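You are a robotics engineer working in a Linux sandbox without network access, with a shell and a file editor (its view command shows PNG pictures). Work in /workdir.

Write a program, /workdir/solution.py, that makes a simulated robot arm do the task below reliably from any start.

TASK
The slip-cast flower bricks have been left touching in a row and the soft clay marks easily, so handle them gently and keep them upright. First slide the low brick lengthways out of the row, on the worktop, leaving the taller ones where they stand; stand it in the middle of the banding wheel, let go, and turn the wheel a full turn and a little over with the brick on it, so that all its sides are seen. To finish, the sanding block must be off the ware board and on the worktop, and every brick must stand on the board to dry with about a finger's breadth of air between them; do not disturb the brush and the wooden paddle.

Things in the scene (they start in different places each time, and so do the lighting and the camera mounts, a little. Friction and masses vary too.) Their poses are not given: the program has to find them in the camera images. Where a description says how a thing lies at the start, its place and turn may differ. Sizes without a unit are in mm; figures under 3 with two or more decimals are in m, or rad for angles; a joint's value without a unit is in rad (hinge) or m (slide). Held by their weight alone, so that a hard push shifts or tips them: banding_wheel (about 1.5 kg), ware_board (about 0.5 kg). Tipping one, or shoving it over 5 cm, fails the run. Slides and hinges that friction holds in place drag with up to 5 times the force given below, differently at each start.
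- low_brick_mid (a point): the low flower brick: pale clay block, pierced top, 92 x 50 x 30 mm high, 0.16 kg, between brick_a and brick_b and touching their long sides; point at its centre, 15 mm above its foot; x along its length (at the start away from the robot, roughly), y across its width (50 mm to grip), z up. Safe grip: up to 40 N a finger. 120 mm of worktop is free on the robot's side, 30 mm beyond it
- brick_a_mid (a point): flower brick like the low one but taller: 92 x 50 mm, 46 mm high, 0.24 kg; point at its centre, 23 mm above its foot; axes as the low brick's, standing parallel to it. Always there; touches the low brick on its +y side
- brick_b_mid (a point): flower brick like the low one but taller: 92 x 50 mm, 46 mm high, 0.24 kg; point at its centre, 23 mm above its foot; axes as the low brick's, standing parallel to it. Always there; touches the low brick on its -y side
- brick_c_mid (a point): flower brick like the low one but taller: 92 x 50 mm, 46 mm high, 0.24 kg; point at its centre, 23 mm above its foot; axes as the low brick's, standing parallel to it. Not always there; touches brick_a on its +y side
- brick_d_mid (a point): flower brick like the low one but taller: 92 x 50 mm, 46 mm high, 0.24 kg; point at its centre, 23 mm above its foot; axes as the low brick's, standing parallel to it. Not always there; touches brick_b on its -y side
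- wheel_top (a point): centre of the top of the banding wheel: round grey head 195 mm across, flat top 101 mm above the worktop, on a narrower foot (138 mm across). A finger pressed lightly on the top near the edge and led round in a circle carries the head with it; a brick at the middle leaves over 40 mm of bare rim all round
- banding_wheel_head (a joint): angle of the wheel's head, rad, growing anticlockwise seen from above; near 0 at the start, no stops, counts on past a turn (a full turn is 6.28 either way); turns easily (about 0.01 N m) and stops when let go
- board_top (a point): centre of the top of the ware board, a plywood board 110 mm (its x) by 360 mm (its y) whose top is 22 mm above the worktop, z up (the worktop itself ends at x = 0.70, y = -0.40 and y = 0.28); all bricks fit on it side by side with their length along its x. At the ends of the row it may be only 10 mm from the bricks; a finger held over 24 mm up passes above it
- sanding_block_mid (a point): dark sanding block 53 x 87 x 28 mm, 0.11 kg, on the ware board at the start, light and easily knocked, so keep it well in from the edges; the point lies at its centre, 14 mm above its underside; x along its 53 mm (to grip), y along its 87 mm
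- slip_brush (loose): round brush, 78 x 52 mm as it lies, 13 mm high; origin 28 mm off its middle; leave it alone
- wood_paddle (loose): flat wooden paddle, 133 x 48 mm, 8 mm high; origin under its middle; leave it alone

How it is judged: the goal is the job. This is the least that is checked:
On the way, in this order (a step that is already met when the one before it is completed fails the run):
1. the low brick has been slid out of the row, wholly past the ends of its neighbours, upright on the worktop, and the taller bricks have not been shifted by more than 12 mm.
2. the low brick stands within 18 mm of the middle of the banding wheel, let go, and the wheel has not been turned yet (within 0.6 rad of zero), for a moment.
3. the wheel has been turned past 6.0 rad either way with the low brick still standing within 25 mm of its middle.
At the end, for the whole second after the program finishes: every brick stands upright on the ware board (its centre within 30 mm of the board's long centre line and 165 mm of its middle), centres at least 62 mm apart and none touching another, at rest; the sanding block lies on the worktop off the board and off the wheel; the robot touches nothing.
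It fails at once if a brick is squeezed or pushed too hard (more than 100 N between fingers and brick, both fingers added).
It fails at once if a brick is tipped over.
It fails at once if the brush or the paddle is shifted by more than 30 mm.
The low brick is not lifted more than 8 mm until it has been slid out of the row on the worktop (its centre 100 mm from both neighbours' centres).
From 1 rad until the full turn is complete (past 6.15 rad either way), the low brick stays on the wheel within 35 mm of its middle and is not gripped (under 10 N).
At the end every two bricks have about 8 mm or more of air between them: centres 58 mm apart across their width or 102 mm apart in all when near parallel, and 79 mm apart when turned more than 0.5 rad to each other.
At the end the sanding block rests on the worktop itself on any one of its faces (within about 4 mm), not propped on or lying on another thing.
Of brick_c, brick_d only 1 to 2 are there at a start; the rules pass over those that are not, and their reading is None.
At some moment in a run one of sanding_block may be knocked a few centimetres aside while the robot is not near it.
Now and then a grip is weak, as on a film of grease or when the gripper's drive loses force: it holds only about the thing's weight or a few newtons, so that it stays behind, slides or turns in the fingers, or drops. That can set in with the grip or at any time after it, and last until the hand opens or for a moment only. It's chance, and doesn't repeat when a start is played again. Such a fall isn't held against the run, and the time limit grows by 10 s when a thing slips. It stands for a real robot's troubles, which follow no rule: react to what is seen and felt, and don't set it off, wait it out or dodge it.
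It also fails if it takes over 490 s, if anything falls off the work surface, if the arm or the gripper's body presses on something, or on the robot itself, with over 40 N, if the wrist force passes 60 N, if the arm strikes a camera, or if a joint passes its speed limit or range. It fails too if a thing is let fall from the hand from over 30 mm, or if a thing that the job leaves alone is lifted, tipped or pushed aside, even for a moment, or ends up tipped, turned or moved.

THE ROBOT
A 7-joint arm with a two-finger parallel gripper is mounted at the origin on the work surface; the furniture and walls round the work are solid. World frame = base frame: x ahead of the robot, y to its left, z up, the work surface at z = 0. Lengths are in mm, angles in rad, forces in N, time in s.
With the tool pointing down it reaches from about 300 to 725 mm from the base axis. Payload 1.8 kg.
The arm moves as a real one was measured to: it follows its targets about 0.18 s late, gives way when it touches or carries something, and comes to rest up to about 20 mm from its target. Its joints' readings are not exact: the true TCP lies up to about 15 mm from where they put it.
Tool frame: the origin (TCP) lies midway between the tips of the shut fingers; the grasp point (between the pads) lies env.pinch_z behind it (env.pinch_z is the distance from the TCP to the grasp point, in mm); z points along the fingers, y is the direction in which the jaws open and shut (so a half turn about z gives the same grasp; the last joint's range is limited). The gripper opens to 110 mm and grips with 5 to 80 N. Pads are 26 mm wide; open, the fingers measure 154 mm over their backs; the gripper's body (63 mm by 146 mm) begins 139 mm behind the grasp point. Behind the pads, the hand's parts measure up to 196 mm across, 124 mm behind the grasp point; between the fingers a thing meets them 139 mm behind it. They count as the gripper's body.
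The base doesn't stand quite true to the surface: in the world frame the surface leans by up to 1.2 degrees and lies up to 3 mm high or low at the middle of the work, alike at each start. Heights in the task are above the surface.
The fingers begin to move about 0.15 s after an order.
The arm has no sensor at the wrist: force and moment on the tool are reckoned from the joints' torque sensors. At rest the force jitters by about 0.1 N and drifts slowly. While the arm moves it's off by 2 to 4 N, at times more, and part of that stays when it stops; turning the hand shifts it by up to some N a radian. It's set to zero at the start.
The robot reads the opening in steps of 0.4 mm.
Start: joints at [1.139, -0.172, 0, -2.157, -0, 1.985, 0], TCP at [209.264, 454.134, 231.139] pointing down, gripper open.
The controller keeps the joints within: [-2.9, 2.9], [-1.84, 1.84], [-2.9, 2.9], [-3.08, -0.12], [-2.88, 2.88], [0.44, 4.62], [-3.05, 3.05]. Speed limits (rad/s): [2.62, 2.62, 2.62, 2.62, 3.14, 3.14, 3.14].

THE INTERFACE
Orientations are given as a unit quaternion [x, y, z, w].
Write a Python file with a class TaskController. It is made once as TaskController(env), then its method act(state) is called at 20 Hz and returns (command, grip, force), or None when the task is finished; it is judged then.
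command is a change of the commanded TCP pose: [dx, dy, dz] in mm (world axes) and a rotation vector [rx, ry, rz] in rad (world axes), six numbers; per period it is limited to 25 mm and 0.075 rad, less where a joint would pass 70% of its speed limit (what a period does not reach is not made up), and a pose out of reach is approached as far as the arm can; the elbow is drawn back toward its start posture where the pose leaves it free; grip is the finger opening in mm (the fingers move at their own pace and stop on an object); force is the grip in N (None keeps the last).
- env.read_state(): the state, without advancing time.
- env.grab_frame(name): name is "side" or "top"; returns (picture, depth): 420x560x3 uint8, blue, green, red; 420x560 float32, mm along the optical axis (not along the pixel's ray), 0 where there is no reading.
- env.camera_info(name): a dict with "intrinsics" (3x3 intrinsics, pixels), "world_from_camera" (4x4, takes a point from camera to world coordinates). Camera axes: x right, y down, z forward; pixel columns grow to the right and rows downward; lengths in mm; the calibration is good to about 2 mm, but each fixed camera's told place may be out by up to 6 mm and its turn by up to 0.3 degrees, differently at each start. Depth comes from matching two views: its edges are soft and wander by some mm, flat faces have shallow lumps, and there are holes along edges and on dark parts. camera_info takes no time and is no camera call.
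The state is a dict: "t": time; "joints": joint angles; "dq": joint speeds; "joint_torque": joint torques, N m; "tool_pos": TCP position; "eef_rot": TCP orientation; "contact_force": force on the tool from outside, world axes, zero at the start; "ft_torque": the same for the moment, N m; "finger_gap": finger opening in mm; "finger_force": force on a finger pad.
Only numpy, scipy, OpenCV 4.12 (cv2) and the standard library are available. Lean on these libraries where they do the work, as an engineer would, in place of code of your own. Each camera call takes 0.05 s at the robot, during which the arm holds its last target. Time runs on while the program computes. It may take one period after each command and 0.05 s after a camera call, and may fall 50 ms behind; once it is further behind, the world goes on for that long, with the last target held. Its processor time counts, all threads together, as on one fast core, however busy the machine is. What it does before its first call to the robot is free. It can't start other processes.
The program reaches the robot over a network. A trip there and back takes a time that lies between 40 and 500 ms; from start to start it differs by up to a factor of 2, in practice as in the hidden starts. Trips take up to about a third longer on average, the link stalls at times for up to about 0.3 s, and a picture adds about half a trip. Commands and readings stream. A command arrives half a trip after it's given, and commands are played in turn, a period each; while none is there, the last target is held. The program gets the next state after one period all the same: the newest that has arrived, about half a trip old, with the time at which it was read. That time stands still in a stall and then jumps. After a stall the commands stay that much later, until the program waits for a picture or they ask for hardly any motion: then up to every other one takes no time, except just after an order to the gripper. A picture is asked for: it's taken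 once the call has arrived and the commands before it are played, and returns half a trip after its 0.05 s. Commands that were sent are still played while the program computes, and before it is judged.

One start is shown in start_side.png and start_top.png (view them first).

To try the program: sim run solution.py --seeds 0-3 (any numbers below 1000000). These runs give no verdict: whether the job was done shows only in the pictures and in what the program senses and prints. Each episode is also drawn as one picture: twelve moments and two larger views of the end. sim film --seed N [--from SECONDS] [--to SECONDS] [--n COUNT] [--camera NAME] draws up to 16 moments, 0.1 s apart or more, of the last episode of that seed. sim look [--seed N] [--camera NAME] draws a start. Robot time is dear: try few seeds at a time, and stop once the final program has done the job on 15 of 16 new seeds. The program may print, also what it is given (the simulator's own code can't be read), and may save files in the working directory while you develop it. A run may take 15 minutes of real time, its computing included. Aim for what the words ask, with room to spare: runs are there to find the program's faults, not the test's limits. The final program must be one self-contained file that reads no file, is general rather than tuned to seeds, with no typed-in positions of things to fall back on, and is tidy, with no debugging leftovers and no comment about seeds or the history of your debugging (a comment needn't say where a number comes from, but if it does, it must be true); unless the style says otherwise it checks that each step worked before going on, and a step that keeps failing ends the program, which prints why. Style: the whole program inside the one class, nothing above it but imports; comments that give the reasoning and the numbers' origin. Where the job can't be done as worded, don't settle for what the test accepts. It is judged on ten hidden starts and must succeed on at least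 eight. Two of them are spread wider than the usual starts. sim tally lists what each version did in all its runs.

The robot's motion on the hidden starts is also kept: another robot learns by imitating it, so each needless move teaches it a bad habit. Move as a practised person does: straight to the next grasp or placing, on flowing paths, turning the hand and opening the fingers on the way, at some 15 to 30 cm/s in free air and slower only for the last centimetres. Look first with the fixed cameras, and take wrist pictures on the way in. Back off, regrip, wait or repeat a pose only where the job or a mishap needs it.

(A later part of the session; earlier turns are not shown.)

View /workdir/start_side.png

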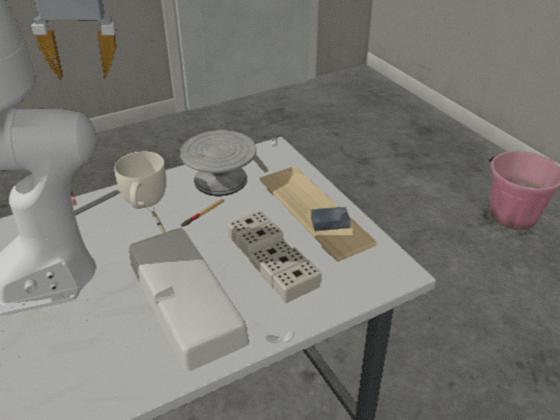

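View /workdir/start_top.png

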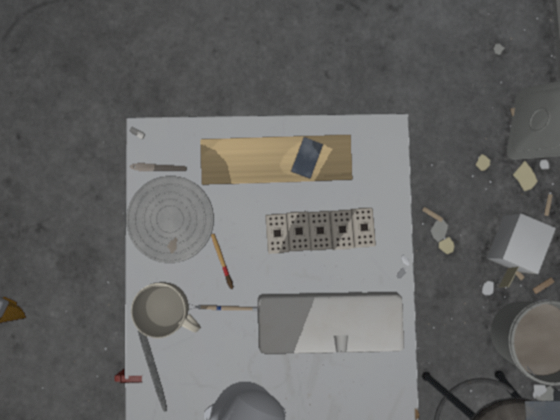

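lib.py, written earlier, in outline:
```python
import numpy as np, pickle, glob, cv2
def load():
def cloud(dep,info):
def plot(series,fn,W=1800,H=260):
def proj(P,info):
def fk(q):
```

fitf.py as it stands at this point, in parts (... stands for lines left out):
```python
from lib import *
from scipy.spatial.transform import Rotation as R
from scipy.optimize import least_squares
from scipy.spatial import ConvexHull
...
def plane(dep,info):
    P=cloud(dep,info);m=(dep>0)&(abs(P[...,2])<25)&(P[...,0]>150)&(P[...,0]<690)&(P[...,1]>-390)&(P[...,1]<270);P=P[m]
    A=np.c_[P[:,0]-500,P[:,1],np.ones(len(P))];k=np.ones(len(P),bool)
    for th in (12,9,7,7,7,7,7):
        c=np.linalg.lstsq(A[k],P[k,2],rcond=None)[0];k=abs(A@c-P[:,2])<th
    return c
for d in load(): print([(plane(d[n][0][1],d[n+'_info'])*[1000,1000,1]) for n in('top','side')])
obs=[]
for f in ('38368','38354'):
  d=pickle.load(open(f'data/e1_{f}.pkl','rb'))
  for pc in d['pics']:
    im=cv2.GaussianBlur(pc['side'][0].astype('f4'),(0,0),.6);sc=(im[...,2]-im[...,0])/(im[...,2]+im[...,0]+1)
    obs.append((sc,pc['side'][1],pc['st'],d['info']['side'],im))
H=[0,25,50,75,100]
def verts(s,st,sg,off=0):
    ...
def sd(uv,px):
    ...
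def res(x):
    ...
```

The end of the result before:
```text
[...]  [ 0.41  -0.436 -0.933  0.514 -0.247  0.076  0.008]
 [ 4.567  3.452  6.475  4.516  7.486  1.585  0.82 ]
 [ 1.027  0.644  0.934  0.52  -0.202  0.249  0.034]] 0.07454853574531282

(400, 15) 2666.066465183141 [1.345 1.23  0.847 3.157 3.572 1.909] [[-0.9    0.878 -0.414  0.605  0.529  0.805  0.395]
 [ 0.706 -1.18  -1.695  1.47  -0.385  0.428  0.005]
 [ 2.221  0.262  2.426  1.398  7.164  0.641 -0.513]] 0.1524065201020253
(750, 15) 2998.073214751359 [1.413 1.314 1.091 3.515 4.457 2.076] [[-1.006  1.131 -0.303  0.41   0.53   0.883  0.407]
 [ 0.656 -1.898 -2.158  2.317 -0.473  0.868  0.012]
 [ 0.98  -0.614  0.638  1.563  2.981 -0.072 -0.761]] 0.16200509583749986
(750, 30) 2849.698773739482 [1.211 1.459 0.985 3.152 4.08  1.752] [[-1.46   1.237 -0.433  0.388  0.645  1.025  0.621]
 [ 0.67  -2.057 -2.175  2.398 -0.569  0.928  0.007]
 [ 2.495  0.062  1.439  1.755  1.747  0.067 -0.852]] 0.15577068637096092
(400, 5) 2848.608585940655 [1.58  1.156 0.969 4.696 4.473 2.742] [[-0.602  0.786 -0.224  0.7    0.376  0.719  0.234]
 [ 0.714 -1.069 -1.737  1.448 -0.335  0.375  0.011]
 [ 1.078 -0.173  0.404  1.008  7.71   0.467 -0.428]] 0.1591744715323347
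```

```bash
cd /workdir; cat > solution.py <<'E'
import itertools
from types import SimpleNamespace

import cv2
import numpy as np
from scipy.spatial.transform import Rotation


class TaskController:
    """Slides the low brick out, shows it on the wheel, then sets all bricks out to dry.

    Planning is done in the "bench" frame: the top camera's world frame, levelled so that
    the worktop is z = 0. The side camera is tied to it by the bricks that both cameras
    see, and the arm by the fingers that the side camera sees. The job is one generator
    that yields a command each period; a Mishap breaks off a step, which is then taken up
    again from a fresh picture. Units are mm, rad, N and s.
    """

    class Mishap(Exception):
        """A step went wrong but can be tried again."""

    class Failure(Exception):
        """The job cannot go on."""

    DT = 0.05

    # Sizes from the task description.
    BRICK, LOW, TALL = (92.0, 50.0), 30.0, 46.0
    BLOCK, BLOCK_HEIGHT = (87.0, 53.0), 28.0
    BOARD, BOARD_TOP = (110.0, 360.0), 22.0
    WHEEL_RADIUS, WHEEL_TOP = 97.5, 101.0
    FAR_EDGE, RIGHT_EDGE, LEFT_EDGE = 700.0, -400.0, 280.0
    FULL_OPEN, PAD_WIDTH, BODY_THICKNESS = 110.0, 26.0, 63.0

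    # A finger's outline, fitted to side pictures: height above the tip, half width, thickness.
    FINGER = np.array([[0, 8.9, 2.5], [50, 10.1, 26.0], [75, 10.7, 30.0], [90, 11.0, 30.0]])

    # The arm's links (modified Denavit-Hartenberg a, d, alpha of a Franka, which give back
    # the reported TCP) and a spring-and-friction model of its tracking error. The springs
    # are assumed; the friction and bias torques (N m) are fitted to logged moves.
    LINKS = [(0, 333, 0), (0, 0, -np.pi / 2), (0, 316, np.pi / 2), (82.5, 0, np.pi / 2),
             (-82.5, 384, -np.pi / 2), (0, 0, np.pi / 2), (88, 0, np.pi / 2)]
    TOOL_LENGTH = 348.3
    TOOL_SPRING = np.diag([400.0, 400, 400, 15, 15, 15])
    JOINT_SPRING = np.diag([40.0, 30, 50, 25, 35, 25, 10])
    FRICTION = np.array([0.3, 0.9, 0.3, 0.8, 0.5, 0.75, 0.4])
    BIAS = np.array([0.0, -1.18, -0.9, 1.47, -0.39, 0.43, 0.0])

    GRIP_FORCE = 22.0       # about half of what the clay safely takes
    FINGER_SPEED = 100.0
    FAST, CLIMB, SLOW, SWIVEL = 270.0, 200.0, 50.0, 1.1
    PITCH = 70.0            # 20 mm of air between bricks; five of them span 330 of the board's 360
    CRANK = 72.0            # midway between a brick's corner (52) and the wheel's rim (97.5), nearly
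    PRESS = 5.0             # mm into the wheel's top: some 4 N, well short of tipping it
    TURN = 2 * np.pi + 0.5

    # The height map covers the reachable worktop in square cells.
    MAP_ORIGIN, MAP_SHAPE, CELL = np.array([100.0, -460.0]), (330, 480), 2.0

    def __init__(self, env):
        self.env = env
        self.job = self._job()
        self.grip = self.FULL_OPEN
        self.held = None
        self.on_rim = False
        self.turned = 0.0
        self.sightings = []

        # A brick's pierced top as measured in top pictures: a 17 mm square in the middle
        # and two rows of three holes at each end, blurred about as the cameras blur it.
        x, y = np.meshgrid(np.arange(-42.5, 43, 2.5), np.arange(-20, 21, 2.5), indexing="ij")
        dark = np.clip((10.5 - np.maximum(abs(x), abs(y))) / 4, 0, 1)
        for hx, hy in itertools.product((-35, -22, 22, 35), (-13, 0, 13)):
            dark += 0.85 * np.exp(-((x - hx) ** 2 + (y - hy) ** 2) / (2 * 2.8 ** 2))
        pattern = (dark.mean() - dark).ravel()
        self.pattern = (pattern / np.linalg.norm(pattern)).astype(np.float32)
        self.pattern_xy = np.c_[x.ravel(), y.ravel()].astype(np.float32)

    def act(self, state):
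        self.state = state
        try:
            return next(self.job, None)
        except self.Failure as why:
            print(f"Stopped at {state['t']:.0f} s: {why}")
            return None

    # ------------------------------------------------------------------ the job

    def _job(self):
        self._first_look()
        self._start_arm()
        for step, tries in ((self._low_brick_to_wheel, 5), (self._turn_wheel, 3),
                            (self._clear_board, 5), (self._set_out_bricks, 8)):
            for tries_left in reversed(range(tries)):
                try:
                    yield from step()
                    break
                except self.Mishap as why:
                    print(f"{self.state['t']:.0f} s: {why}")
                    yield from self._recover()
                    if not tries_left:
                        raise self.Failure(f"the step failed {tries} times, at last because {why}")
        print(f"Done at {self.state['t']:.0f} s: wheel turned {self.turned:.2f} rad, "
              f"{len(self.bricks)} bricks on the board")

    def _low_brick_to_wheel(self):
        low = self._low_brick()
        if not self.sightings:
            # One picture of the hand on the way in tells where the fingers truly are.
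            way = self._unit(self.pos[:2] - low.top[:2])
            yield from self._travel(low.top + np.r_[45 * way, 95], self._jaw_angle(low.yaw))
            yield from self._wait(0.2)
            if not self._sight_hand(self._picture("side")):
                raise self.Mishap("the fingers are not seen in the side picture")
        if self._slid(low) is None:
            yield from self._pick(low)
        else:
            yield from self._slide_out(low)
        yield from self._place(np.r_[self.wheel, self.WHEEL_TOP], low.yaw)
        yield from self._touch_rim(low)
        off_centre = self._see_brick_on_wheel(low)
        if off_centre > 13:
            raise self.Mishap(f"the low brick is {off_centre:.0f} mm off the wheel's middle")

    def _slide_out(self, low):
        """Draw the low brick out by its ends, the only faces that the fingers can get at."""
        clear = self.BRICK[0] + 12
        toward_robot = -self._dir(low.yaw) * np.sign(self._dir(low.yaw) @ low.top[:2])
        way = toward_robot
        if self._room(-way) > self._room(way) < self.BRICK[0] + 3:
            way = -way
        room = self._room(way)
        # Gripped by its ends, the brick needs room for the leading finger too (30 mm thick).
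        # Where that is short it is drawn part of the way and taken again by its sides.
        reach = min(clear, room - 32)
        if self._slid(low) @ way < reach - 12 or reach > self.BRICK[0] + 6:
            yield from self._pick(low, across=False)
            yield from self._drag(way, reach)
            if reach > self.BRICK[0] + 6:
                return
            yield from self._let_go()
        overlap = self.BRICK[0] - self._slid(low) @ way
        yield from self._pick(low, across=True, shift=way * max(0.0, overlap - 22))
        yield from self._drag(way, np.clip(room - 2, self.BRICK[0] + 4, clear))

    def _drag(self, way, distance):
        """Slide the held brick until it is `distance` out of the row, leaning lightly on it."""
        brick = self.held
        start = self._tcp()
        left = distance - self._slid(brick) @ way
        begin, goal = self.pos, self.pos + np.r_[way * left, 0]
        for n, s in enumerate(self._profile([(left, 80.0)]) / left):
            yield from self._step(begin + s * (goal - begin) - [0, 0, min(2.0, 0.4 * n)], servo=(1, 1, 0))
        for _ in range(80):
            if (self._tcp() - start)[:2] @ way > left - 3:
                break
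            yield from self._step(self.pos, servo=(1, 1, 0))
        brick.top[:2] += (self._tcp() - start)[:2]
        if (self._tcp() - start)[:2] @ way < left - 4:
            raise self.Mishap("the low brick would not slide far enough")

    def _touch_rim(self, low):
        """Put the shut fingertips on the wheel, off the brick's long side.

        The fingers go round with the brick, so they keep that wide berth all the way. The
        side away from the side camera leaves the brick in view.
        """
        side = self._dir(low.yaw + np.pi / 2)
        side *= np.sign(side @ (self.wheel - self.cameras["side"].pose[:2, 3]))
        spot = np.r_[self.wheel + self.CRANK * side, self.WHEEL_TOP - self.PRESS]
        yield from self._travel(spot, self._jaw_angle(low.yaw), grip=0.0, ease=30.0, touch=True)
        for _ in range(4):
            yield from self._wait(self.lag * self.DT)
            if self._tcp()[2] > self.pos[2] + self.PRESS / 2:       # held up by the wheel
                self.on_rim = True
                return
            yield from self._line(self.pos - [0, 0, 3], 20.0)
        raise self.Mishap("the fingers do not find the wheel's top")

    def _turn_wheel(self):
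        """Lead the wheel round clockwise, and read from the brick how far it went."""
        low = self._low_brick()
        for _ in range(4):
            if not self.on_rim:
                yield from self._touch_rim(low)
            arc, yaw = self.TURN - self.turned, low.yaw
            start = np.arctan2(*(self.pos[:2] - self.wheel)[::-1])
            for s in self._profile([(arc * self.CRANK, 100.0)]):
                # Keeping the target a set depth under the felt surface keeps the force even.
                z = self.pos[2] + 0.06 * (self._tcp()[2] - self.PRESS - self.pos[2])
                xy = self.wheel + self.CRANK * self._dir(start - s / self.CRANK)
                yield from self._step(np.r_[xy, max(z, self.WHEEL_TOP - 16)], servo=(0, 0, 0))
            yield from self._wait(0.2)
            off_centre = self._see_brick_on_wheel(low)
            if off_centre > 25:
                raise self.Failure(f"the low brick has moved {off_centre:.0f} mm off the wheel's middle")
            # The brick looks the same after half a turn; the wheel can lag the finger but
            # hardly lead it, which settles the ambiguity.
            slip = (low.yaw - (yaw - arc) + 0.5) % np.pi - 0.5
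            self.turned += arc - slip
            if self.turned > 2 * np.pi + 0.1:
                self.on_rim = False
                return
        raise self.Failure(f"the wheel slips under the finger and has turned only {self.turned:.1f} rad")

    def _clear_board(self):
        self._survey(whole=False)       # the block may have been knocked since the first look
        if self._block_is_clear():
            return
        yield from self._move_block()
        self._survey(whole=False)
        if not self._block_is_clear():
            raise self.Mishap("the sanding block is not lying clear on the worktop")

    def _move_block(self):
        xy, yaw = self._free_spot()
        yield from self._pick(self.block, across=True)
        yield from self._place(np.r_[xy, 0.0], yaw)

    def _set_out_bricks(self):
        if not self._block_is_clear():
            yield from self._move_block()
        for _ in self.bricks:
            move = self._next_move()
            if move is None:
                break
            brick, slot = move
            yield from self._pick(brick)
            yield from self._place(np.r_[slot, self.BOARD_TOP], self.board.yaw)
        # Over the wheel the arm is near at hand and out of the top camera's way.
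        yield from self._travel(np.r_[self.wheel, self.WHEEL_TOP + 70], self.angle)
        self._survey(whole=False, confirm=True)
        if self._next_move() is not None or not self._block_is_clear():
            raise self.Mishap("not everything is where it should be")

    def _recover(self):
        """Put down what is still in the hand, stand aside and look at everything afresh."""
        thing, self.held, self.on_rim = self.held, None, False
        self.force_limit = np.inf
        yield from self._coast()
        self.pos = self._tcp() if np.linalg.norm(self._tcp() - self.pos) > 8 else self.pos
        self.trim[:] = 0
        if thing is not None and self.state["finger_gap"] > 30 and self.state["finger_force"] > 2:
            self.held = thing
            self.held_width = None
            yield from self._place(thing.top - [0, 0, thing.height], thing.yaw)
        elif thing is not None:
            # The thing may be just under the fingers, so rise before they sweep open.
            yield from self._line(self.pos + [0, 0, 25], self.CLIMB)
        yield from self._travel(self.aside, self._jaw_angle(0.0), grip=self.FULL_OPEN, margin=35.0)
        self.force_limit = 25.0
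        self._survey(whole=True)

    # ------------------------------------------------------------------ deciding where things go

    def _low_brick(self):
        return min(self.bricks, key=lambda b: b.height)

    def _slid(self, low):
        """The low brick's shift from its place in the row; None once it is past the row's ends."""
        shift = low.top[:2] - self.row.top[:2]
        along, aside = self._local(self.row, low.top[:2])
        return shift if abs(along) < self.BRICK[0] + 2 and abs(aside) < 25 else None

    def _room(self, way):
        """Free worktop ahead of the low brick's end, from its place in the row."""
        ahead = np.arange(12.0, 170.0, self.CELL)
        lane = (self.row.top[:2] + (self.BRICK[0] / 2 + ahead)[:, None, None] * way
                + np.arange(-24, 25, 4)[:, None] * np.array([-way[1], way[0]]))
        heights = np.percentile(self._lookup(self.fixed, lane), 60, axis=1)
        if heights.max() < 16:
            return ahead[-1]
        # Depth edges are soft: the true edge lies where the reading is half way up.
        first = np.argmax(heights >= 16)
        return ahead[np.argmax(heights >= max(16, heights[first:first + 10].max() / 2))]

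    def _block_is_clear(self):
        block = self.block
        flat = abs(block.top[2] - self.BLOCK_HEIGHT) < 7 and block.normal[2] > 0.99
        near = [self.board] + self.bricks
        return flat and all(self._air(block, other) > 12 for other in near)

    def _free_spot(self):
        """A place for the block that is close by and leaves room for the fingers and a knock."""
        xy = self._cell_centres()
        taken = (self._height_map(self.block) > 0) | self.clutter
        taken |= (xy[..., 0] > self.FAR_EDGE - 25) | (xy[..., 1] < self.RIGHT_EDGE + 25)
        taken |= xy[..., 1] > self.LEFT_EDGE - 25
        room = cv2.distanceTransform((~taken).astype(np.uint8), cv2.DIST_L2, 5) * self.CELL
        radius = np.linalg.norm(xy, axis=-1)
        way = np.linalg.norm(xy - self.block.top[:2], axis=-1)
        best = []
        for yaw, extent in ((0.0, (88, 90)), (np.pi / 2, (90, 88))):
            kernel = np.ones([int(e / self.CELL) for e in extent], np.uint8)
            spare = np.where((radius > 340) & (radius < 680), cv2.erode(room, kernel), 0)
            swivel = abs(self._jaw_angle(yaw + np.pi / 2) - self._jaw_angle(self.block.yaw + np.pi / 2))
            score = np.minimum(spare, 45) - 0.04 * way - 4 * swivel - 100 * (spare < 10)
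            cell = np.unravel_index(score.argmax(), score.shape)
            best.append((score[cell], spare[cell], xy[cell], yaw))
        _, spare, spot, yaw = max(best, key=lambda b: b[0])
        if spare < 10:
            raise self.Failure("there is no free worktop for the sanding block")
        return spot, yaw

    def _next_move(self):
        """The next (brick, place on the board), or None when all bricks stand well."""
        count = len(self.bricks)
        slots = [self.board.top[:2] + (k - (count - 1) / 2) * self.PITCH * self._dir(self.board.yaw + np.pi / 2)
                 for k in range(count)]
        standing = {}
        for brick in self.bricks:
            errors = [self._local(self.board, brick.top[:2]) - self._local(self.board, s) for s in slots]
            k = int(np.argmin([abs(e[1]) for e in errors]))
            if (abs(errors[k][0]) < 20 and abs(errors[k][1]) < 12 and brick.normal[2] > 0.99
                    and abs(self._half_turn(brick.yaw - self.board.yaw)) < 0.2):
                standing[k] = (brick, abs(errors[k][1]))
        for k in range(count - 1):
            if k in standing and k + 1 in standing and self._air(standing[k][0], standing[k + 1][0]) < 13:
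                del standing[max((k, k + 1), key=lambda j: standing[j][1])]
        waiting = [b for b in self.bricks if all(b is not s[0] for s in standing.values())]
        if not waiting:
            return None
        # Strays on the board go first, as they block places; then the row from its right end,
        # so that the hand works toward the wheel and the low brick comes last.
        brick = min(waiting, key=lambda b: (self._air(b, self.board) > 0, -round(b.top[2] / 25) * (self._air(b, self.board) <= 0), b.top[1]))
        free = [slots[k] for k in range(count) if k not in standing]
        if self._air(brick, self.board) <= 0:
            free.sort(key=lambda s: np.linalg.norm(s - brick.top[:2]))
        for slot in free:
            there = self._thing(np.r_[slot, 0], self.board.yaw, self.BRICK, brick.height)
            if all(self._air(there, b) > 5 for b in self.bricks if b is not brick):
                return brick, slot
        raise self.Failure("no place on the board is free for the next brick")

    # ------------------------------------------------------------------ picking and placing

    def _grasp_depth(self, thing, across, centre):
        """How far below the thing's top the fingertips can go, 6 mm clear of what is there."""
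        angle = thing.yaw + across * np.pi / 2
        opening = self._opening(thing, across)
        heights = self._height_map(thing)
        lean = -thing.normal[:2] @ self._dir(angle) / thing.normal[2]
        depth = min(30.0, thing.height - 6)
        for sign in (-1, 1):
            out = sign * (opening / 2 + 5)
            floor = self._highest(heights, centre + out * self._dir(angle), angle, (20, self.PAD_WIDTH + 6))
            depth = min(depth, thing.top[2] + lean * out - floor - 6)
        return depth

    def _opening(self, thing, across):
        return min(self.FULL_OPEN, thing.size[across] + 36)

    def _pick(self, thing, across=None, shift=(0.0, 0.0)):
        """Grip a thing from above; by its ends if possible, which leaves its sides free."""
        centre = thing.top[:2] + shift
        if across is None:
            across = bool(self._grasp_depth(thing, False, centre) < min(12, self._grasp_depth(thing, True, centre)))
        depth = max(10.0, self._grasp_depth(thing, across, centre))
        angle = self._jaw_angle(thing.yaw + across * np.pi / 2)
        goal = np.r_[centre, thing.top[2]] - depth * thing.normal
        yield from self._travel(goal, angle, thing.normal, grip=self._opening(thing, across),
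                                ease=depth + 30, gate=thing.top[2] + 6)
        for _ in range(self.lag + 20):
            if self._tcp()[2] < goal[2] + 6:
                break
            yield from self._step(self.pos, servo=(1, 1, 0))
        else:
            raise self.Mishap("a finger came down on something")
        # The drive squeezes only when told to shut past the thing.
        travel = self.grip - thing.size[across]
        self.grip = 0.0
        yield from self._wait(0.25 + travel / self.FINGER_SPEED)
        # Shutting centres the thing between the jaws; along the pads it stays where it was.
        tcp, pads = self._tcp(), self._dir(angle + np.pi / 2)
        self.hold = SimpleNamespace(across=across, aside=(thing.top[:2] - tcp[:2]) @ pads * thing.normal[2],
                                    hang=thing.height - (thing.top[2] - tcp[2]) / thing.normal[2],
                                    since=len(self.history))
        self.held, self.held_width = thing, thing.size[across]

    def _place(self, foot, yaw):
        """Set the held thing down with its foot at `foot`, and let go."""
        thing, hold = self.held, self.hold
        angle = self._jaw_angle(yaw + hold.across * np.pi / 2)
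        goal = foot + np.r_[-hold.aside * self._dir(angle + np.pi / 2), hold.hang]
        yield from self._travel(goal - [0, 0, 2], angle, ease=35.0, gate=goal[2] + 8, touch=True)
        for _ in range(self.lag + 4):
            if self._tcp()[2] < goal[2] + 2.5:
                break
            yield from self._step(self.pos, servo=(0, 0, 0))
        else:
            # It touched down early (it has slid in the fingers): take the pressure off.
            if self._tcp()[2] > goal[2] + hold.hang + 5 + thing.height / 2:
                raise self.Mishap("the thing in the hand came down on something")
            yield from self._line(np.r_[self.pos[:2], self._tcp()[2] - 3], self.SLOW)
        thing.top, thing.yaw, thing.normal = foot + [0, 0, thing.height], yaw, np.array([0, 0, 1.0])
        yield from self._let_go()

    def _let_go(self):
        width = self.held.size[self.hold.across]
        self.grip = width + 18
        self.held = None
        yield from self._wait(0.2 + 18 / self.FINGER_SPEED)

    # ------------------------------------------------------------------ paths

    def _profile(self, legs):
        """Distance covered per period over (length, speed) legs, with 0.45 s soft ramps."""
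        ends = np.cumsum([0.0] + [length / speed for length, speed in legs])
        lengths = np.cumsum([0.0] + [length for length, _ in legs])
        steps = np.diff(np.interp(np.arange(0, ends[-1] + 2 * self.DT, self.DT), ends, lengths))
        window = np.hanning(11)[1:-1]
        return np.cumsum(np.convolve(steps, window / window.sum()))

    def _travel(self, goal, angle, normal=(0.0, 0.0, 1.0), grip=None, ease=0.0, gate=None,
                touch=False, margin=12.0):
        """Go to a pose in one arc: up, across and down overlap as far as the things below allow.

        The last `ease` mm go slowly. At height `gate` the hand waits only if it is off line.
        `grip` is ordered once the fingers are clear; `touch` says that the move ends in contact.
        """
        start, angle0, normal0 = self.pos, self.angle, self.normal
        span = max(np.linalg.norm((goal - start)[:2]), abs(angle - angle0) * 70, 1.0)
        duration = max(np.linalg.norm((goal - start)[:2]) / self.FAST, abs(angle - angle0) / self.SWIVEL, 0.1)

        # The least height of the TCP at each share of the way.
        heights = self._height_map(self.held)
        if self.held is None:
            size, hang = (max(self.grip, grip or 0.0) + 50, self.PAD_WIDTH + 20), 0.0
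        else:
            size = np.array(self.held.size)[::-1 if self.hold.across else 1] + [30, 16]
            hang = self.hold.hang + 4       # the arm sags under the load
        shares = np.linspace(0, 1, int(span / 8) + 2)
        floor = hang + margin + np.array([
            self._highest(heights, (start + s * (goal - start))[:2], angle0 + s * (angle - angle0), size)
            for s in shares])
        summit = max(floor.max() + 18, start[2], goal[2] + ease)

        ease = min(ease, summit - goal[2])
        drop = summit - goal[2] - ease
        rise = self._profile([(summit - start[2], self.CLIMB)])
        cross = self._profile([(1.0, 1 / duration)])
        fall = self._profile([(drop, np.clip(drop / duration, 110, self.CLIMB)), (ease, self.SLOW)])
        ticks = np.arange(len(rise) + len(cross) + len(fall))

        def shifted(curve, delay):
            return np.interp(ticks - delay, np.arange(len(curve)), curve, left=0.0)

        def path(cross_at, fall_at):
            return shifted(cross, cross_at), start[2] + shifted(rise, 0) - shifted(fall, fall_at)

        def is_clear(share, z):
            under_way = (share * span > 2) & ((1 - share) * span > 2)
            return np.all(z[under_way] >= np.interp(share[under_way], shares, floor))

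        cross_at = next(k for k in ticks if is_clear(*path(k, len(ticks))))
        earliest = max(0, cross_at + len(cross) - len(fall), len(rise) - 6 if rise[-1] > 1 else 0)
        if grip is not None and grip < self.grip:
            shut_at = cross_at + int((self.grip - grip) / self.FINGER_SPEED / self.DT)
            earliest = max(earliest, shut_at - len(fall))
        fall_at = next(k for k in ticks[earliest:] if is_clear(*path(cross_at, k)))
        share, z = path(cross_at, fall_at)

        for k in range(max(len(rise), cross_at + len(cross), fall_at + len(fall))):
            if grip is not None and k >= cross_at:
                self.grip = grip
            if gate is not None and k > fall_at and z[k] < gate:
                gate = None
                yield from self._line_up()
            self.angle = angle0 + share[k] * (angle - angle0)
            self.normal = self._unit(normal0 + share[k] * (np.asarray(normal) - normal0))
            xy = (start + share[k] * (goal - start))[:2]
            yield from self._step(np.r_[xy, z[k]], servo=(1, 1, 0 if touch else 1))

    def _line_up(self):
        """Hold on until the hand is on line: 4 of the 9 mm that a finger has to spare."""
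        for _ in range(60):
            error = self.error[:2]
            if abs(error @ self._dir(self.angle)) < 4 and np.linalg.norm(error) < 6:
                return
            yield from self._step(self.pos)

    def _line(self, goal, speed):
        start, length = self.pos, max(np.linalg.norm(goal - self.pos), 1e-6)
        for s in self._profile([(length, speed)]):
            yield from self._step(start + s / length * (goal - start), servo=(0, 0, 0))

    def _wait(self, seconds):
        for _ in range(int(np.ceil(seconds / self.DT))):
            yield from self._step(self.pos, servo=(0, 0, 0))

    def _coast(self):
        """Come softly to rest from whatever move was broken off, and let the readings catch up."""
        velocity = self.history[-1][0] - self.history[-2][0]
        for share in (0.7, 0.4, 0.15):
            yield from self._step(self.pos + share * velocity, servo=(0, 0, 0))
        yield from self._wait((self.lag + 4) * self.DT)

    # ------------------------------------------------------------------ the arm

    def _start_arm(self):
        state = self.state
        self.sent_pos, self.sent_rot = state["tool_pos"].copy(), Rotation.from_quat(state["eef_rot"])
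        self.pos, self.normal = self._tcp(), self.level[:3, :3] @ [0, 0, 1.0]
        self.angle = np.arctan2(*self.sent_rot.apply([0, 1, 0])[1::-1])
        # Half way round from the wheel to the start pose the arm hides nothing from above.
        self.aside = np.r_[450 * self._unit(self._unit(self.pos[:2]) + self._unit(self.wheel)), 220]
        self.joints, self.heading = state["joints"].copy(), np.zeros(7)
        self.lead, self.trim, self.error = np.zeros(6), np.zeros(3), np.zeros(3)
        self.history = [(self.sent_pos, np.zeros(3))] * 40
        self.delay, self.lag = 12.0, 12     # periods from a command to its reading; learnt on the move
        self.force_limit = 25.0

    def _step(self, pos, servo=(1, 1, 1)):
        """One period: aim at `pos`, correcting errors along the `servo` axes, and keep watch."""
        self.pos = np.array(pos, float)
        want = np.linalg.solve(self.level, np.r_[self.pos - self._offset(self.pos), 1])[:3]
        jaw = np.r_[self._dir(self.angle), 0]
        jaw = self._unit(jaw - self.normal * (jaw @ self.normal))
        rot = Rotation.from_matrix(self.level[:3, :3].T @ np.c_[np.cross(self.normal, jaw), jaw, -self.normal])

        self._update_trim(np.array(servo))
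        self.lead += 0.5 * (self._friction_lead(want, rot) - self.lead)
        self.history.append((want, self.trim.copy()))
        move = want + self.lead[:3] + self.trim - self.sent_pos
        turn = (Rotation.from_rotvec(self.lead[3:]) * rot * self.sent_rot.inv()).as_rotvec()
        move *= min(1, 22 / max(np.linalg.norm(move), 1e-9))
        turn *= min(1, 0.07 / max(np.linalg.norm(turn), 1e-9))
        self.sent_pos, self.sent_rot = self.sent_pos + move, Rotation.from_rotvec(turn) * self.sent_rot
        yield np.r_[move, turn], self.grip, self.GRIP_FORCE

        if np.linalg.norm(self.state["contact_force"]) > self.force_limit:
            raise self.Mishap("the hand has run into something")
        if self.held is not None and self.held_width and len(self.history) > self.hold.since + self.lag:
            if self.state["finger_gap"] < self.held_width - 6:
                raise self.Mishap("the thing has slipped out of the fingers")

    def _update_trim(self, servo):
        """Feedback across the link's delay: compare the reading with the plan it answers."""
        tcp = self.state["tool_pos"]
        recent = np.array([h[0] for h in self.history[:-31:-1]])
        speeds = np.linalg.norm(np.diff(recent, axis=0), axis=1) / self.DT
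        nearest = min(int(np.linalg.norm(recent - tcp, axis=1).argmin()), 28)
        if speeds[nearest] > 130:
            self.delay += 0.25 * (nearest + 1 - self.delay)
            self.lag = int(np.clip(round(self.delay), 3, 26))
        planned, trim_then = self.history[-self.lag]
        self.error = planned - tcp
        if speeds[:self.lag].max() > 150:
            self.trim *= 0.85       # what friction did on the last move says nothing of this one
        else:
            # Corrections that are still on their way are not made twice.
            self.trim = np.clip(self.trim + 0.2 * servo * (self.error - (self.trim - trim_then)), -15, 15)

    def _friction_lead(self, pos, rot):
        """How far the target must lead the pose to overcome the joints' friction and sag."""
        frame, origins, axes = np.eye(4), [], []
        for (a, d, alpha), q in zip(self.LINKS, self.joints):
            ca, sa, c, s = np.cos(alpha), np.sin(alpha), np.cos(q), np.sin(q)
            frame = frame @ [[c, -s, 0, a], [s * ca, c * ca, -sa, -d * sa], [s * sa, c * sa, ca, d * ca], [0, 0, 0, 1]]
            origins.append(frame[:3, 3])
            axes.append(frame[:3, 2])
        tcp = frame[:3, 3] + self.TOOL_LENGTH * frame[:3, 2]
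        jacobian = np.vstack([np.cross(axes, tcp - origins).T / 1000, np.transpose(axes)])
        inverse = np.linalg.pinv(jacobian)
        turn = (rot * Rotation.from_matrix(frame[:3, :3]).inv()).as_rotvec()
        change = inverse @ np.r_[(pos - tcp) / 1000, turn]
        elbow = (np.eye(7) - inverse @ jacobian) @ (self.state["joints"] - self.joints)
        self.joints += change + 0.05 * elbow
        self.heading = np.clip(self.heading + change / 0.004, -1, 1)    # which way each joint last moved
        spring = jacobian.T @ self.TOOL_SPRING @ jacobian + self.JOINT_SPRING
        lead = jacobian @ np.linalg.solve(spring, self.FRICTION * self.heading + self.BIAS)
        return lead * [1000, 1000, 1000, 1, 1, 1]

    def _tcp(self):
        """Where the TCP truly is, in the bench frame."""
        told = (self.level @ np.r_[self.state["tool_pos"], 1])[:3]
        return told + self._offset(told)

    def _offset(self, pos):
        """True minus reported TCP near `pos`: it varies by a few mm over the bench."""
        if not self.sightings:
            return np.zeros(3)
        places, offsets = map(np.array, zip(*self.sightings))
        return np.average(offsets, axis=0, weights=1 / (np.sum((places - pos) ** 2, axis=1) + 150.0 ** 2) ** 2)

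    def _jaw_angle(self, angle):
        """Of the two equal grasps, the one that keeps the last joint well inside its range."""
        return (angle + 2.5) % np.pi - 2.5

    # ------------------------------------------------------------------ seeing

    def _picture(self, name):
        colour, depth = self.env.grab_frame(name)
        self.state = self.env.read_state()
        camera = self.cameras[name]
        # A median over 3 pixels fills single holes and halves the pixel noise.
        depth = cv2.medianBlur(depth, 3)
        points = (camera.rays * depth[..., None]) @ camera.pose[:3, :3].T + camera.pose[:3, 3]
        points[depth == 0] = np.nan
        colour = colour.astype(np.float32)
        # On a log scale a shadow only adds a constant, which the pattern match ignores.
        return SimpleNamespace(camera=camera, colour=colour, points=points, tone=np.log(colour.mean(axis=2) + 10))

    def _level_camera(self, name):
        """First picture of a camera: fit the worktop's plane and make that z = 0."""
        info = self.env.camera_info(name)
        v, u = np.mgrid[:420, :560]
        rays = np.dstack([u, v, np.ones_like(u)]) @ np.linalg.inv(info["intrinsics"]).T
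        camera = SimpleNamespace(lens=np.array(info["intrinsics"]), pose=np.array(info["world_from_camera"]), rays=rays)
        self.cameras[name] = camera
        view = self._picture(name)
        points = view.points[self._over_bench(view.points) & (abs(view.points[..., 2]) < 25)][::3]
        design, keep = np.c_[points[:, :2], np.ones(len(points))], np.ones(len(points), bool)
        for tolerance in (12, 9, 7, 6, 6, 6):
            plane = np.linalg.lstsq(design[keep], points[keep, 2], rcond=None)[0]
            keep = abs(design @ plane - points[:, 2]) < tolerance
        level = np.eye(4)
        level[:3, :3] = Rotation.from_rotvec([-plane[1], plane[0], 0]).as_matrix()
        level[2, 3] = -plane[2]
        camera.pose = level @ camera.pose
        view.points = view.points @ level[:3, :3].T + level[:3, 3]
        return view, level

    def _first_look(self):
        self.cameras = {}
        top, level_top = self._level_camera("top")
        side, level_side = self._level_camera("side")
        # Each camera is a little askew; their mean is the better guess at the base's lean.
        self.level = (level_top + level_side) / 2
        bare = self._over_bench(top.points) & (abs(top.points[..., 2]) < 5)
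        self.bench_colour = np.median(top.colour[bare], axis=0)

        self.wheel = self._find_wheel(top)
        self.board = self._find_board(top)
        self.block = self._find_block(top)
        self.bricks = self._find_bricks(top)
        if self.block is None or len(self.bricks) < 4:
            raise self.Failure("the sanding block or some of the bricks are not seen")
        # All stand on the worktop, so the lowest is the low one whatever the depth's lumps.
        self.bricks.sort(key=lambda b: b.seen_height)
        for k, brick in enumerate(self.bricks):
            brick.height = brick.top[2] = self.TALL if k else self.LOW
            brick.normal = np.array([0, 0, 1.0])
            self._fit_pattern(top, brick, 2.0, 0.03)
        low = self.bricks[0]
        low.yaw += np.mean([self._half_turn(b.yaw - low.yaw) for b in self.bricks])
        self.row = self._thing(low.top, low.yaw, self.BRICK, self.LOW)
        self._tie_side_camera(side)
        self._map_fixed_things(top)

    def _tie_side_camera(self, side):
        """Shift the side camera so that it sees the tall bricks where the top camera does."""
        shift = np.zeros(2)
        for step, count in ((2.5, 10), (0.5, 4)):
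            steps = step * np.arange(-count, count + 1)
            trials = shift + np.array(list(itertools.product(steps, steps)))
            score = np.mean([self._pattern_score(side, b, np.c_[b.top[:2] + trials, np.full(len(trials), b.yaw)])
                             for b in self.bricks[1:]], axis=0)
            shift = trials[score.argmax()]
        if score.max() < 0.4:
            raise self.Failure("the side camera does not see the row of bricks")
        side.camera.pose[:2, 3] -= shift

    def _map_fixed_things(self, top):
        """Height map of all that stays put, and a mask of flat clutter, known by its colour."""
        seen = np.isfinite(top.points[..., 2])
        cells = np.round((top.points[seen][:, :2] - self.MAP_ORIGIN) / self.CELL).astype(int)
        inside = np.all((cells >= 0) & (cells < self.MAP_SHAPE), axis=1)
        heights = np.zeros(self.MAP_SHAPE, np.float32)
        np.maximum.at(heights, tuple(cells[inside].T), top.points[seen][inside, 2].astype(np.float32))
        heights = cv2.medianBlur(cv2.morphologyEx(heights, cv2.MORPH_CLOSE, np.ones((3, 3))), 5)
        heights[heights < 12] = 0       # lumps in the depth reach some 8 mm
        xy = self._cell_centres()
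        heights[xy[..., 1] > self.LEFT_EDGE + 30] = 0       # that is the hand at its start
        warmth = self._sample(self._warmth(top), top.camera, np.dstack([xy, np.zeros(self.MAP_SHAPE)]))
        clutter = (abs(warmth) > 0.06).astype(np.uint8)
        for thing in self.bricks + [self.block, self.board]:
            for layer in (heights, clutter):
                self._draw(layer, thing, 0, grow=14)
        self._draw(heights, self.board, self.BOARD_TOP)
        heights[np.linalg.norm(xy - self.wheel, axis=-1) < self.WHEEL_RADIUS + 2] = self.WHEEL_TOP
        self.fixed, self.clutter = heights, cv2.medianBlur(clutter, 3) > 0

    def _survey(self, whole, confirm=False):
        """Look from above. Unless `whole`, the arm may hide things, which then keep their poses."""
        top = self._picture("top")
        block, found = self._find_block(top), self._find_bricks(top)
        self.block = block or self.block
        if whole:
            if block is None or len(found) != len(self.bricks):
                raise self.Failure("the sanding block is not seen, or a brick is not seen standing")
            self.bricks = found
            return
        if confirm and (block is None or len(found) != len(self.bricks)):
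            raise self.Mishap("not all things are seen")
        for k, brick in enumerate(self.bricks):
            near = [b for b in found if np.linalg.norm(b.top - brick.top) < 24]
            if near:
                self.bricks[k] = near[0]
            elif confirm:
                raise self.Mishap("a brick is not where it was put")

    def _find_wheel(self, top):
        level = abs(top.points[..., 2] - self.WHEEL_TOP) < 12
        points = self._blobs(top, level & self._over_bench(top.points, 60), self.WHEEL_TOP, 1)[0]
        centre, radius = cv2.minEnclosingCircle(points)
        if abs(radius - self.WHEEL_RADIUS) > 18:
            raise self.Failure("the banding wheel is not seen")
        # The rings turned into the head show its middle better than the wavy depth edge does.
        centre = np.array(centre)
        rings = np.arange(10, 92, 1.5)[:, None, None] * self._dir(np.linspace(0, 2 * np.pi, 60, endpoint=False)).T
        detail = top.tone - cv2.GaussianBlur(top.tone, (0, 0), 3)
        for step, count in ((2.0, 6), (0.5, 3)):
            steps = step * np.arange(-count, count + 1)
            trials = centre + np.array(list(itertools.product(steps, steps)))
            xy = (trials[:, None, None] + rings).reshape(-1, 60, 2)
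            tones = self._sample(detail, top.camera, np.dstack([xy, np.full(xy.shape[:2], self.WHEEL_TOP)]))
            centre = trials[tones.mean(axis=1).reshape(len(trials), -1).var(axis=1).argmax()]
        return centre

    def _find_board(self, top):
        wood = (self._warmth(top) > 0.13) & ~(abs(top.points[..., 2] - self.BOARD_TOP) > 16)
        wood = cv2.morphologyEx(wood.astype(np.uint8), cv2.MORPH_OPEN, np.ones((3, 3))) > 0
        # The block can cut the board in two, so all sizeable pieces count.
        pieces = [p for p in self._blobs(top, wood, self.BOARD_TOP, 3) if len(p) > 300
                  and self._over_bench(p.mean(axis=0))]
        centre, length, width, yaw = self._rectangle(np.vstack(pieces)) if pieces else (0, 0, 0, 0)
        if abs(length - self.BOARD[1]) > 25 or abs(width - self.BOARD[0]) > 15:
            raise self.Failure("the ware board is not seen")
        return self._thing(np.r_[centre, self.BOARD_TOP], self._half_turn(yaw + np.pi / 2), self.BOARD, self.BOARD_TOP)

    def _find_block(self, top):
        """The block is the only thing that is bluer than the worktop and stands 28 mm high."""
        z = top.points[..., 2]
        mask = (self._warmth(top) < -0.035) & (top.colour.mean(axis=2) < 0.85 * self.bench_colour.mean())
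        mask &= ~((z < 8) | (z > 100))
        mask = cv2.morphologyEx(mask.astype(np.uint8), cv2.MORPH_OPEN, np.ones((3, 3)))
        count, labels, stats, _ = cv2.connectedComponentsWithStats(mask)
        for k in 1 + np.argsort(-stats[1:, cv2.CC_STAT_AREA])[:3]:
            inner = top.points[(cv2.erode((labels == k).astype(np.uint8), np.ones((7, 7))) > 0) & np.isfinite(z)]
            if len(inner) < 60:
                continue
            height = np.median(inner[:, 2])
            centre, length, width, yaw = self._rectangle(self._blobs(top, labels == k, height, 1)[0])
            if abs(length - self.BLOCK[0]) < 14 and abs(width - self.BLOCK[1]) < 12:
                block = self._thing(np.r_[centre, height], yaw, self.BLOCK, self.BLOCK_HEIGHT)
                self._seat(top, block, [self.BLOCK_HEIGHT])
                return block
        return None

    def _find_bricks(self, top):
        """Bricks are found by the dark square in their tops and confirmed by the hole pattern."""
        pits = cv2.blur(cv2.morphologyEx(top.tone, cv2.MORPH_BLACKHAT, np.ones((13, 13))), (6, 6), anchor=(3, 3))
        z = top.points[..., 2]
        peaks = (pits == cv2.dilate(pits, np.ones((13, 13)))) & (pits > 0.4) & (z > 18) & (z < 150)
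        bricks = []
        for point in top.points[peaks & self._over_bench(top.points)]:
            brick = self._thing(point, 0.0, self.BRICK, self.TALL)
            if self._fit_pattern(top, brick, 3.0, np.pi / 2) < 0.45:
                continue
            self._seat(top, brick, [self.LOW, self.TALL])
            if self._fit_pattern(top, brick, 3.0, 0.08) > 0.65 and all(
                    np.linalg.norm(b.top - brick.top) > 30 for b in bricks):
                bricks.append(brick)
        return bricks

    def _seat(self, top, thing, heights):
        """Work out from its top face what a thing stands on, how tall it is and if it leans."""
        points = top.points[np.linalg.norm(top.points[..., :2] - thing.top[:2], axis=-1) < 50]
        points = points[np.all(abs(self._local(thing, points[:, :2])) < np.array(thing.size) / 2 - 9, axis=1)]
        if len(points) < 30:
            thing.seen_height = thing.top[2]
            return
        plane = np.linalg.lstsq(np.c_[points[:, :2] - thing.top[:2], np.ones(len(points))], points[:, 2], rcond=None)[0]
        thing.seen_height = thing.top[2] = plane[2]
        slope = np.array([self._dir(thing.yaw), self._dir(thing.yaw + np.pi / 2)]) @ plane[:2]
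        on_board = np.all(abs(self._local(self.board, thing.top[:2])) < np.array(self.BOARD) / 2)
        on_wheel = np.linalg.norm(thing.top[:2] - self.wheel) < self.WHEEL_RADIUS and plane[2] > self.WHEEL_TOP
        support = self.WHEEL_TOP if on_wheel else self.BOARD_TOP * on_board
        # The depth's lumps alone give slopes of up to 0.15 along a top and more across it.
        leans = abs(slope[0]) > 0.2 or abs(slope[1]) > 0.33
        if leans:
            thing.normal = self._unit(np.r_[-plane[:2], 1])
            support = support * on_board + abs(slope) @ thing.size / 2 * thing.normal[2]
        thing.height = min(heights, key=lambda h: abs(support + h - plane[2]))
        if not leans and abs(support + thing.height - plane[2]) < 9:
            thing.top[2] = support + thing.height

    def _pattern_score(self, view, brick, poses):
        """Correlation with the hole pattern for trial poses (x, y, yaw) in the brick's top plane."""
        along = np.c_[self._dir(poses[:, 2]).T, np.zeros(len(poses))]
        along[:, 2] = -along @ brick.normal / brick.normal[2]
        along /= np.linalg.norm(along, axis=1, keepdims=True)
        axes = np.stack([along, np.cross(brick.normal, along)], axis=1).astype(np.float32)
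        centres = np.c_[poses[:, :2], np.full(len(poses), brick.top[2])].astype(np.float32)
        tones = self._sample(view.tone, view.camera, centres[:, None] + self.pattern_xy @ axes)
        tones -= tones.mean(axis=1, keepdims=True)
        return tones @ self.pattern / (np.linalg.norm(tones, axis=1) + 1e-6)

    def _fit_pattern(self, view, brick, reach, swing):
        """Move a brick's pose to the best match within `reach` mm and `swing` rad; gives the score."""
        shifts = np.linspace(-reach, reach, 2 * int(np.ceil(reach / 3)) + 1)
        turns = np.linspace(-swing, swing, 2 * int(np.ceil(swing / 0.12)) + 1)
        trials = np.array(list(itertools.product(shifts, shifts, turns)))
        near = np.array(list(itertools.product((-1, 0, 1), repeat=3))) * [1.5, 1.5, 0.05]
        pose = np.r_[brick.top[:2], brick.yaw]
        for offsets in (trials, near, near / 2, near / 4, near / 8):
            score = self._pattern_score(view, brick, pose + offsets)
            pose = pose + offsets[score.argmax()]
        brick.top[:2], brick.yaw = pose[:2], self._half_turn(pose[2])
        return score.max()

    def _see_brick_on_wheel(self, low):
        """From the side, with the hand on the rim: update the brick's pose; gives its distance from the middle."""
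        side = self._picture("side")
        self._sight_hand(side)
        if self._fit_pattern(side, low, 15.0, np.pi / 2) < 0.4:
            raise self.Mishap("the low brick is not seen on the wheel")
        return np.linalg.norm(low.top[:2] - self.wheel)

    def _sight_hand(self, side):
        """Measure where the hand truly is: across the view from the orange fingers' outline,
        along it from the depth of the gripper's flat body (the fingers are too thin for depth)."""
        camera, tcp = side.camera, self._tcp()
        axes = self.level[:3, :3] @ Rotation.from_quat(self.state["eef_rot"]).as_matrix()
        half, search, zoom = 55, 16, 4
        corner = np.round(self._project(camera, tcp + [0, 0, 45])).astype(int) - half
        outline = np.zeros((2 * half * zoom, 2 * half * zoom), np.uint8)
        root = outline.copy()
        for sign, (layer, rows) in itertools.product((-1, 1), ((outline, self.FINGER), (root, self.FINGER[-1:] + [[0, 0, 0], [40, 6, 6]]))):
            corners = [[a * width, sign * (self.state["finger_gap"] / 2 + b * thick), -height]
                       for height, width, thick in rows for a in (-1, 1) for b in (0, 1)]
            pixels = (self._project(camera, tcp + corners @ axes.T) - corner + 0.5) * zoom - 0.5
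            cv2.fillConvexPoly(layer, cv2.convexHull(np.round(pixels).astype(np.int32)), 1)
        # Orange counts for a pose inside the outline, and against it in a band just outside.
        band = cv2.dilate(outline, np.ones((25, 25)))
        weights = (2.0 * outline - band) * (1 - cv2.dilate(root, np.ones((17, 17))))
        weights = cv2.resize(weights.astype(np.float32), (2 * half, 2 * half), interpolation=cv2.INTER_AREA)
        blue, _, red = cv2.split(cv2.GaussianBlur(side.colour, (0, 0), 0.6))
        orange = np.clip(((red - blue) / (red + blue + 1) - 0.28) / 0.16, 0, 1)
        window = cv2.getRectSubPix(orange, (2 * (half + search),) * 2, tuple(corner + half - 0.5))
        match = cv2.resize(cv2.matchTemplate(window, weights, cv2.TM_CCORR), None, fx=8, fy=8, interpolation=cv2.INTER_CUBIC)
        _, best, _, peak = cv2.minMaxLoc(match)
        if best < 0.6 * weights.clip(0).sum():
            return False
        pixels = (np.array(peak) + 0.5) / 8 - 0.5 - search
        ray = tcp + [0, 0, 45] - camera.pose[:3, 3]
        offset = camera.pose[:3, :2] @ pixels * (ray @ camera.pose[:3, 2]) / camera.lens[0, 0]

        ray = self._unit(ray)
        facing = ray @ axes[:, 0]
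        face = -np.sign(facing) * self.BODY_THICKNESS / 2
        along = 0.0
        if abs(facing) > 0.45:
            x, y, z = ((side.points[np.isfinite(side.points[..., 2])] - tcp - offset) @ axes).T
            for _ in range(2):      # the second round picks the patch with the first one's shift
                dx, dy, dz = along * ray @ axes
                patch = (abs(y - dy) < 50) & (abs(z - dz + 195) < 22) & (abs(x - dx - face) < 28)
                if patch.sum() < 100:
                    return False
                along = (np.median(x[patch]) - face) / facing
        elif not self.sightings:
            return False
        before = self._offset(self.pos)
        self.sightings.append((tcp, self._offset(tcp) + offset + along * ray))
        self.pos = self.pos + self._offset(self.pos) - before     # the arm itself stays where it is
        return True

    # ------------------------------------------------------------------ image and map helpers

    def _warmth(self, view):
        """Red against blue, with the worktop as white, so that the light's tint drops out."""
        blue, _, red = cv2.split(cv2.GaussianBlur(view.colour, (0, 0), 0.7) / self.bench_colour)
        return (red - blue) / (red + blue + 0.02)

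    def _project(self, camera, points):
        matrix = camera.lens @ camera.pose[:3, :3].T
        pixels = points @ matrix.T.astype(np.float32) - (matrix @ camera.pose[:3, 3]).astype(np.float32)
        return pixels[..., :2] / pixels[..., 2:]

    def _sample(self, image, camera, points):
        return cv2.remap(image, self._project(camera, points).astype(np.float32), None, cv2.INTER_LINEAR)

    def _blobs(self, view, mask, height, count):
        """The largest patches of a mask, each as points (x, y) in the plane z = height."""
        total, labels, stats, _ = cv2.connectedComponentsWithStats(mask.astype(np.uint8))
        if total < 2:
            raise self.Failure("the top picture does not show the things of this task")
        pose, blobs = view.camera.pose, []
        for k in 1 + np.argsort(-stats[1:, cv2.CC_STAT_AREA])[:count]:
            rays = view.camera.rays[labels == k] @ pose[:3, :3].T
            blobs.append((pose[:2, 3] + rays[:, :2] * (height - pose[2, 3]) / rays[:, 2:]).astype(np.float32))
        return blobs

    def _rectangle(self, points):
        """Centre, length, width and direction of the length."""
        centre, (a, b), degrees = cv2.minAreaRect(points)
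        return np.array(centre), max(a, b), min(a, b), self._half_turn(np.radians(degrees) + (a < b) * np.pi / 2)

    def _over_bench(self, points, spare=0):
        x, y = points[..., 0], points[..., 1]
        return (x > 150) & (x < self.FAR_EDGE + spare) & (y > self.RIGHT_EDGE - spare) & (y < self.LEFT_EDGE + spare)

    def _cell_centres(self):
        return self.MAP_ORIGIN + self.CELL * np.moveaxis(np.indices(self.MAP_SHAPE), 0, -1)

    def _lookup(self, layer, xy):
        cells = np.clip(np.round((xy - self.MAP_ORIGIN) / self.CELL).astype(int), 0, np.array(self.MAP_SHAPE) - 1)
        return layer[cells[..., 0], cells[..., 1]]

    def _draw(self, layer, thing, value, grow=0):
        cells = (self._corners(thing, grow) - self.MAP_ORIGIN) / self.CELL
        cv2.fillConvexPoly(layer, np.round(cells[:, ::-1]).astype(np.int32), float(value))

    def _height_map(self, without):
        """Heights of everything but one thing."""
        layer = np.zeros_like(self.fixed)
        for thing in sorted(self.bricks + [self.block], key=lambda t: t.top[2]):
            if thing is not without:
                self._draw(layer, thing, thing.top[2] + 46 * np.linalg.norm(thing.normal[:2]))
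        return np.maximum(layer, self.fixed)

    def _highest(self, heights, centre, angle, size):
        """The greatest height under a rectangle."""
        a, b = (np.linspace(-s / 2, s / 2, int(s / 4) + 2) for s in size)
        grid = a[:, None, None] * self._dir(angle) + b[:, None] * self._dir(angle + np.pi / 2)
        return self._lookup(heights, centre + grid).max()

    # ------------------------------------------------------------------ geometry

    def _thing(self, top, yaw, size, height):
        """A box, given by the middle of its top face and the direction of its first side."""
        return SimpleNamespace(top=np.array(top, float), yaw=yaw, size=size, height=height, normal=np.array([0, 0, 1.0]))

    def _local(self, thing, xy):
        return (xy - thing.top[:2]) @ np.c_[self._dir(thing.yaw), self._dir(thing.yaw + np.pi / 2)]

    def _corners(self, thing, grow=0):
        signs = np.array([[1, 1], [1, -1], [-1, -1], [-1, 1]])
        axes = np.array([self._dir(thing.yaw), self._dir(thing.yaw + np.pi / 2)])
        return thing.top[:2] + (signs * (np.array(thing.size) / 2 + grow)) @ axes

    def _air(self, one, other):
        """The gap between two footprints along their best separating axis; negative if they overlap."""
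        gaps = []
        for a, b in ((one, other), (other, one)):
            corners = self._local(a, self._corners(b))
            gaps.append(np.max(np.maximum(corners.min(axis=0), -corners.max(axis=0)) - np.array(a.size) / 2))
        return max(gaps)

    @staticmethod
    def _dir(angle):
        return np.array([np.cos(angle), np.sin(angle)])

    @staticmethod
    def _unit(vector):
        return vector / np.linalg.norm(vector)

    @staticmethod
    def _half_turn(angle):
        return (angle + np.pi / 2) % np.pi - np.pi / 2
E
cat > off.py <<'E'
from lib import *
import time,sys
from solution import TaskController as TC
np.set_printoptions(suppress=True,precision=1,linewidth=170)
class Env:
    def __init__(s,info): s.info=info
    def grab_frame(s,n): return s.fr[n]
    def camera_info(s,n): return s.info[n]
    def read_state(s): return s.st
def mk(fr,info,st):
    e=Env(info);e.fr=fr;e.st=st;c=TC(e);c.state=st;c._first_look();c._start_arm();return e,c
if __name__=='__main__':
  ims=[]
  for d in load():
    for k in (0,1):
        t=time.process_time();e,c=mk({n:d[n][k] for n in('top','side')},{n:d[n+'_info'] for n in('top','side')},d['st']);t=time.process_time()-t
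        w=c._dir(c.row.yaw)
        print('%.2f'%t,'wheel',c.wheel,'board',c.board.top,round(c.board.yaw,3),'block',c.block.top,round(c.block.yaw,2),'low',c.row.top,round(c.row.yaw,3),np.array([b.seen_height for b in c.bricks]),'room',c._room(-w),c._room(w),c._free_spot(),c.cameras['side'].pose[:2,3])
    h=cv2.applyColorMap((c._height_map(None)*2).clip(0,255).astype('u1'),cv2.COLORMAP_TURBO);h[c.clutter]=255
    xy,yaw=c._free_spot();m=np.zeros(c.MAP_SHAPE,'u1');c._draw(m,c._thing(np.r_[xy,0],yaw,c.BLOCK,0),1);h[m>0]=(255,0,255);ims.append(h[::-1,::-1])
  cv2.imwrite('m.png',np.vstack([np.hstack(ims[:4]),np.hstack(ims[4:])]))
  for f in ('38368','38354'):
    d=pickle.load(open(f'data/e1_{f}.pkl','rb'));P=d['pics'];e,c=mk(P[0],d['info'],P[0]['st'])
    g=np.array([l[0]['finger_gap'] for l in d['log']]);print(g[(g>1)&(g<109)])
    for pc in P[1:]:
        e.fr=pc;e.st=pc['st'];c.sightings=[];ok=c._sight_hand(c._picture('side'));print(pc['st']['tool_pos'],ok,c._offset(c.pos),c._tcp(),len(c._find_bricks(c._picture('top'))))
E
python3 off.py
```

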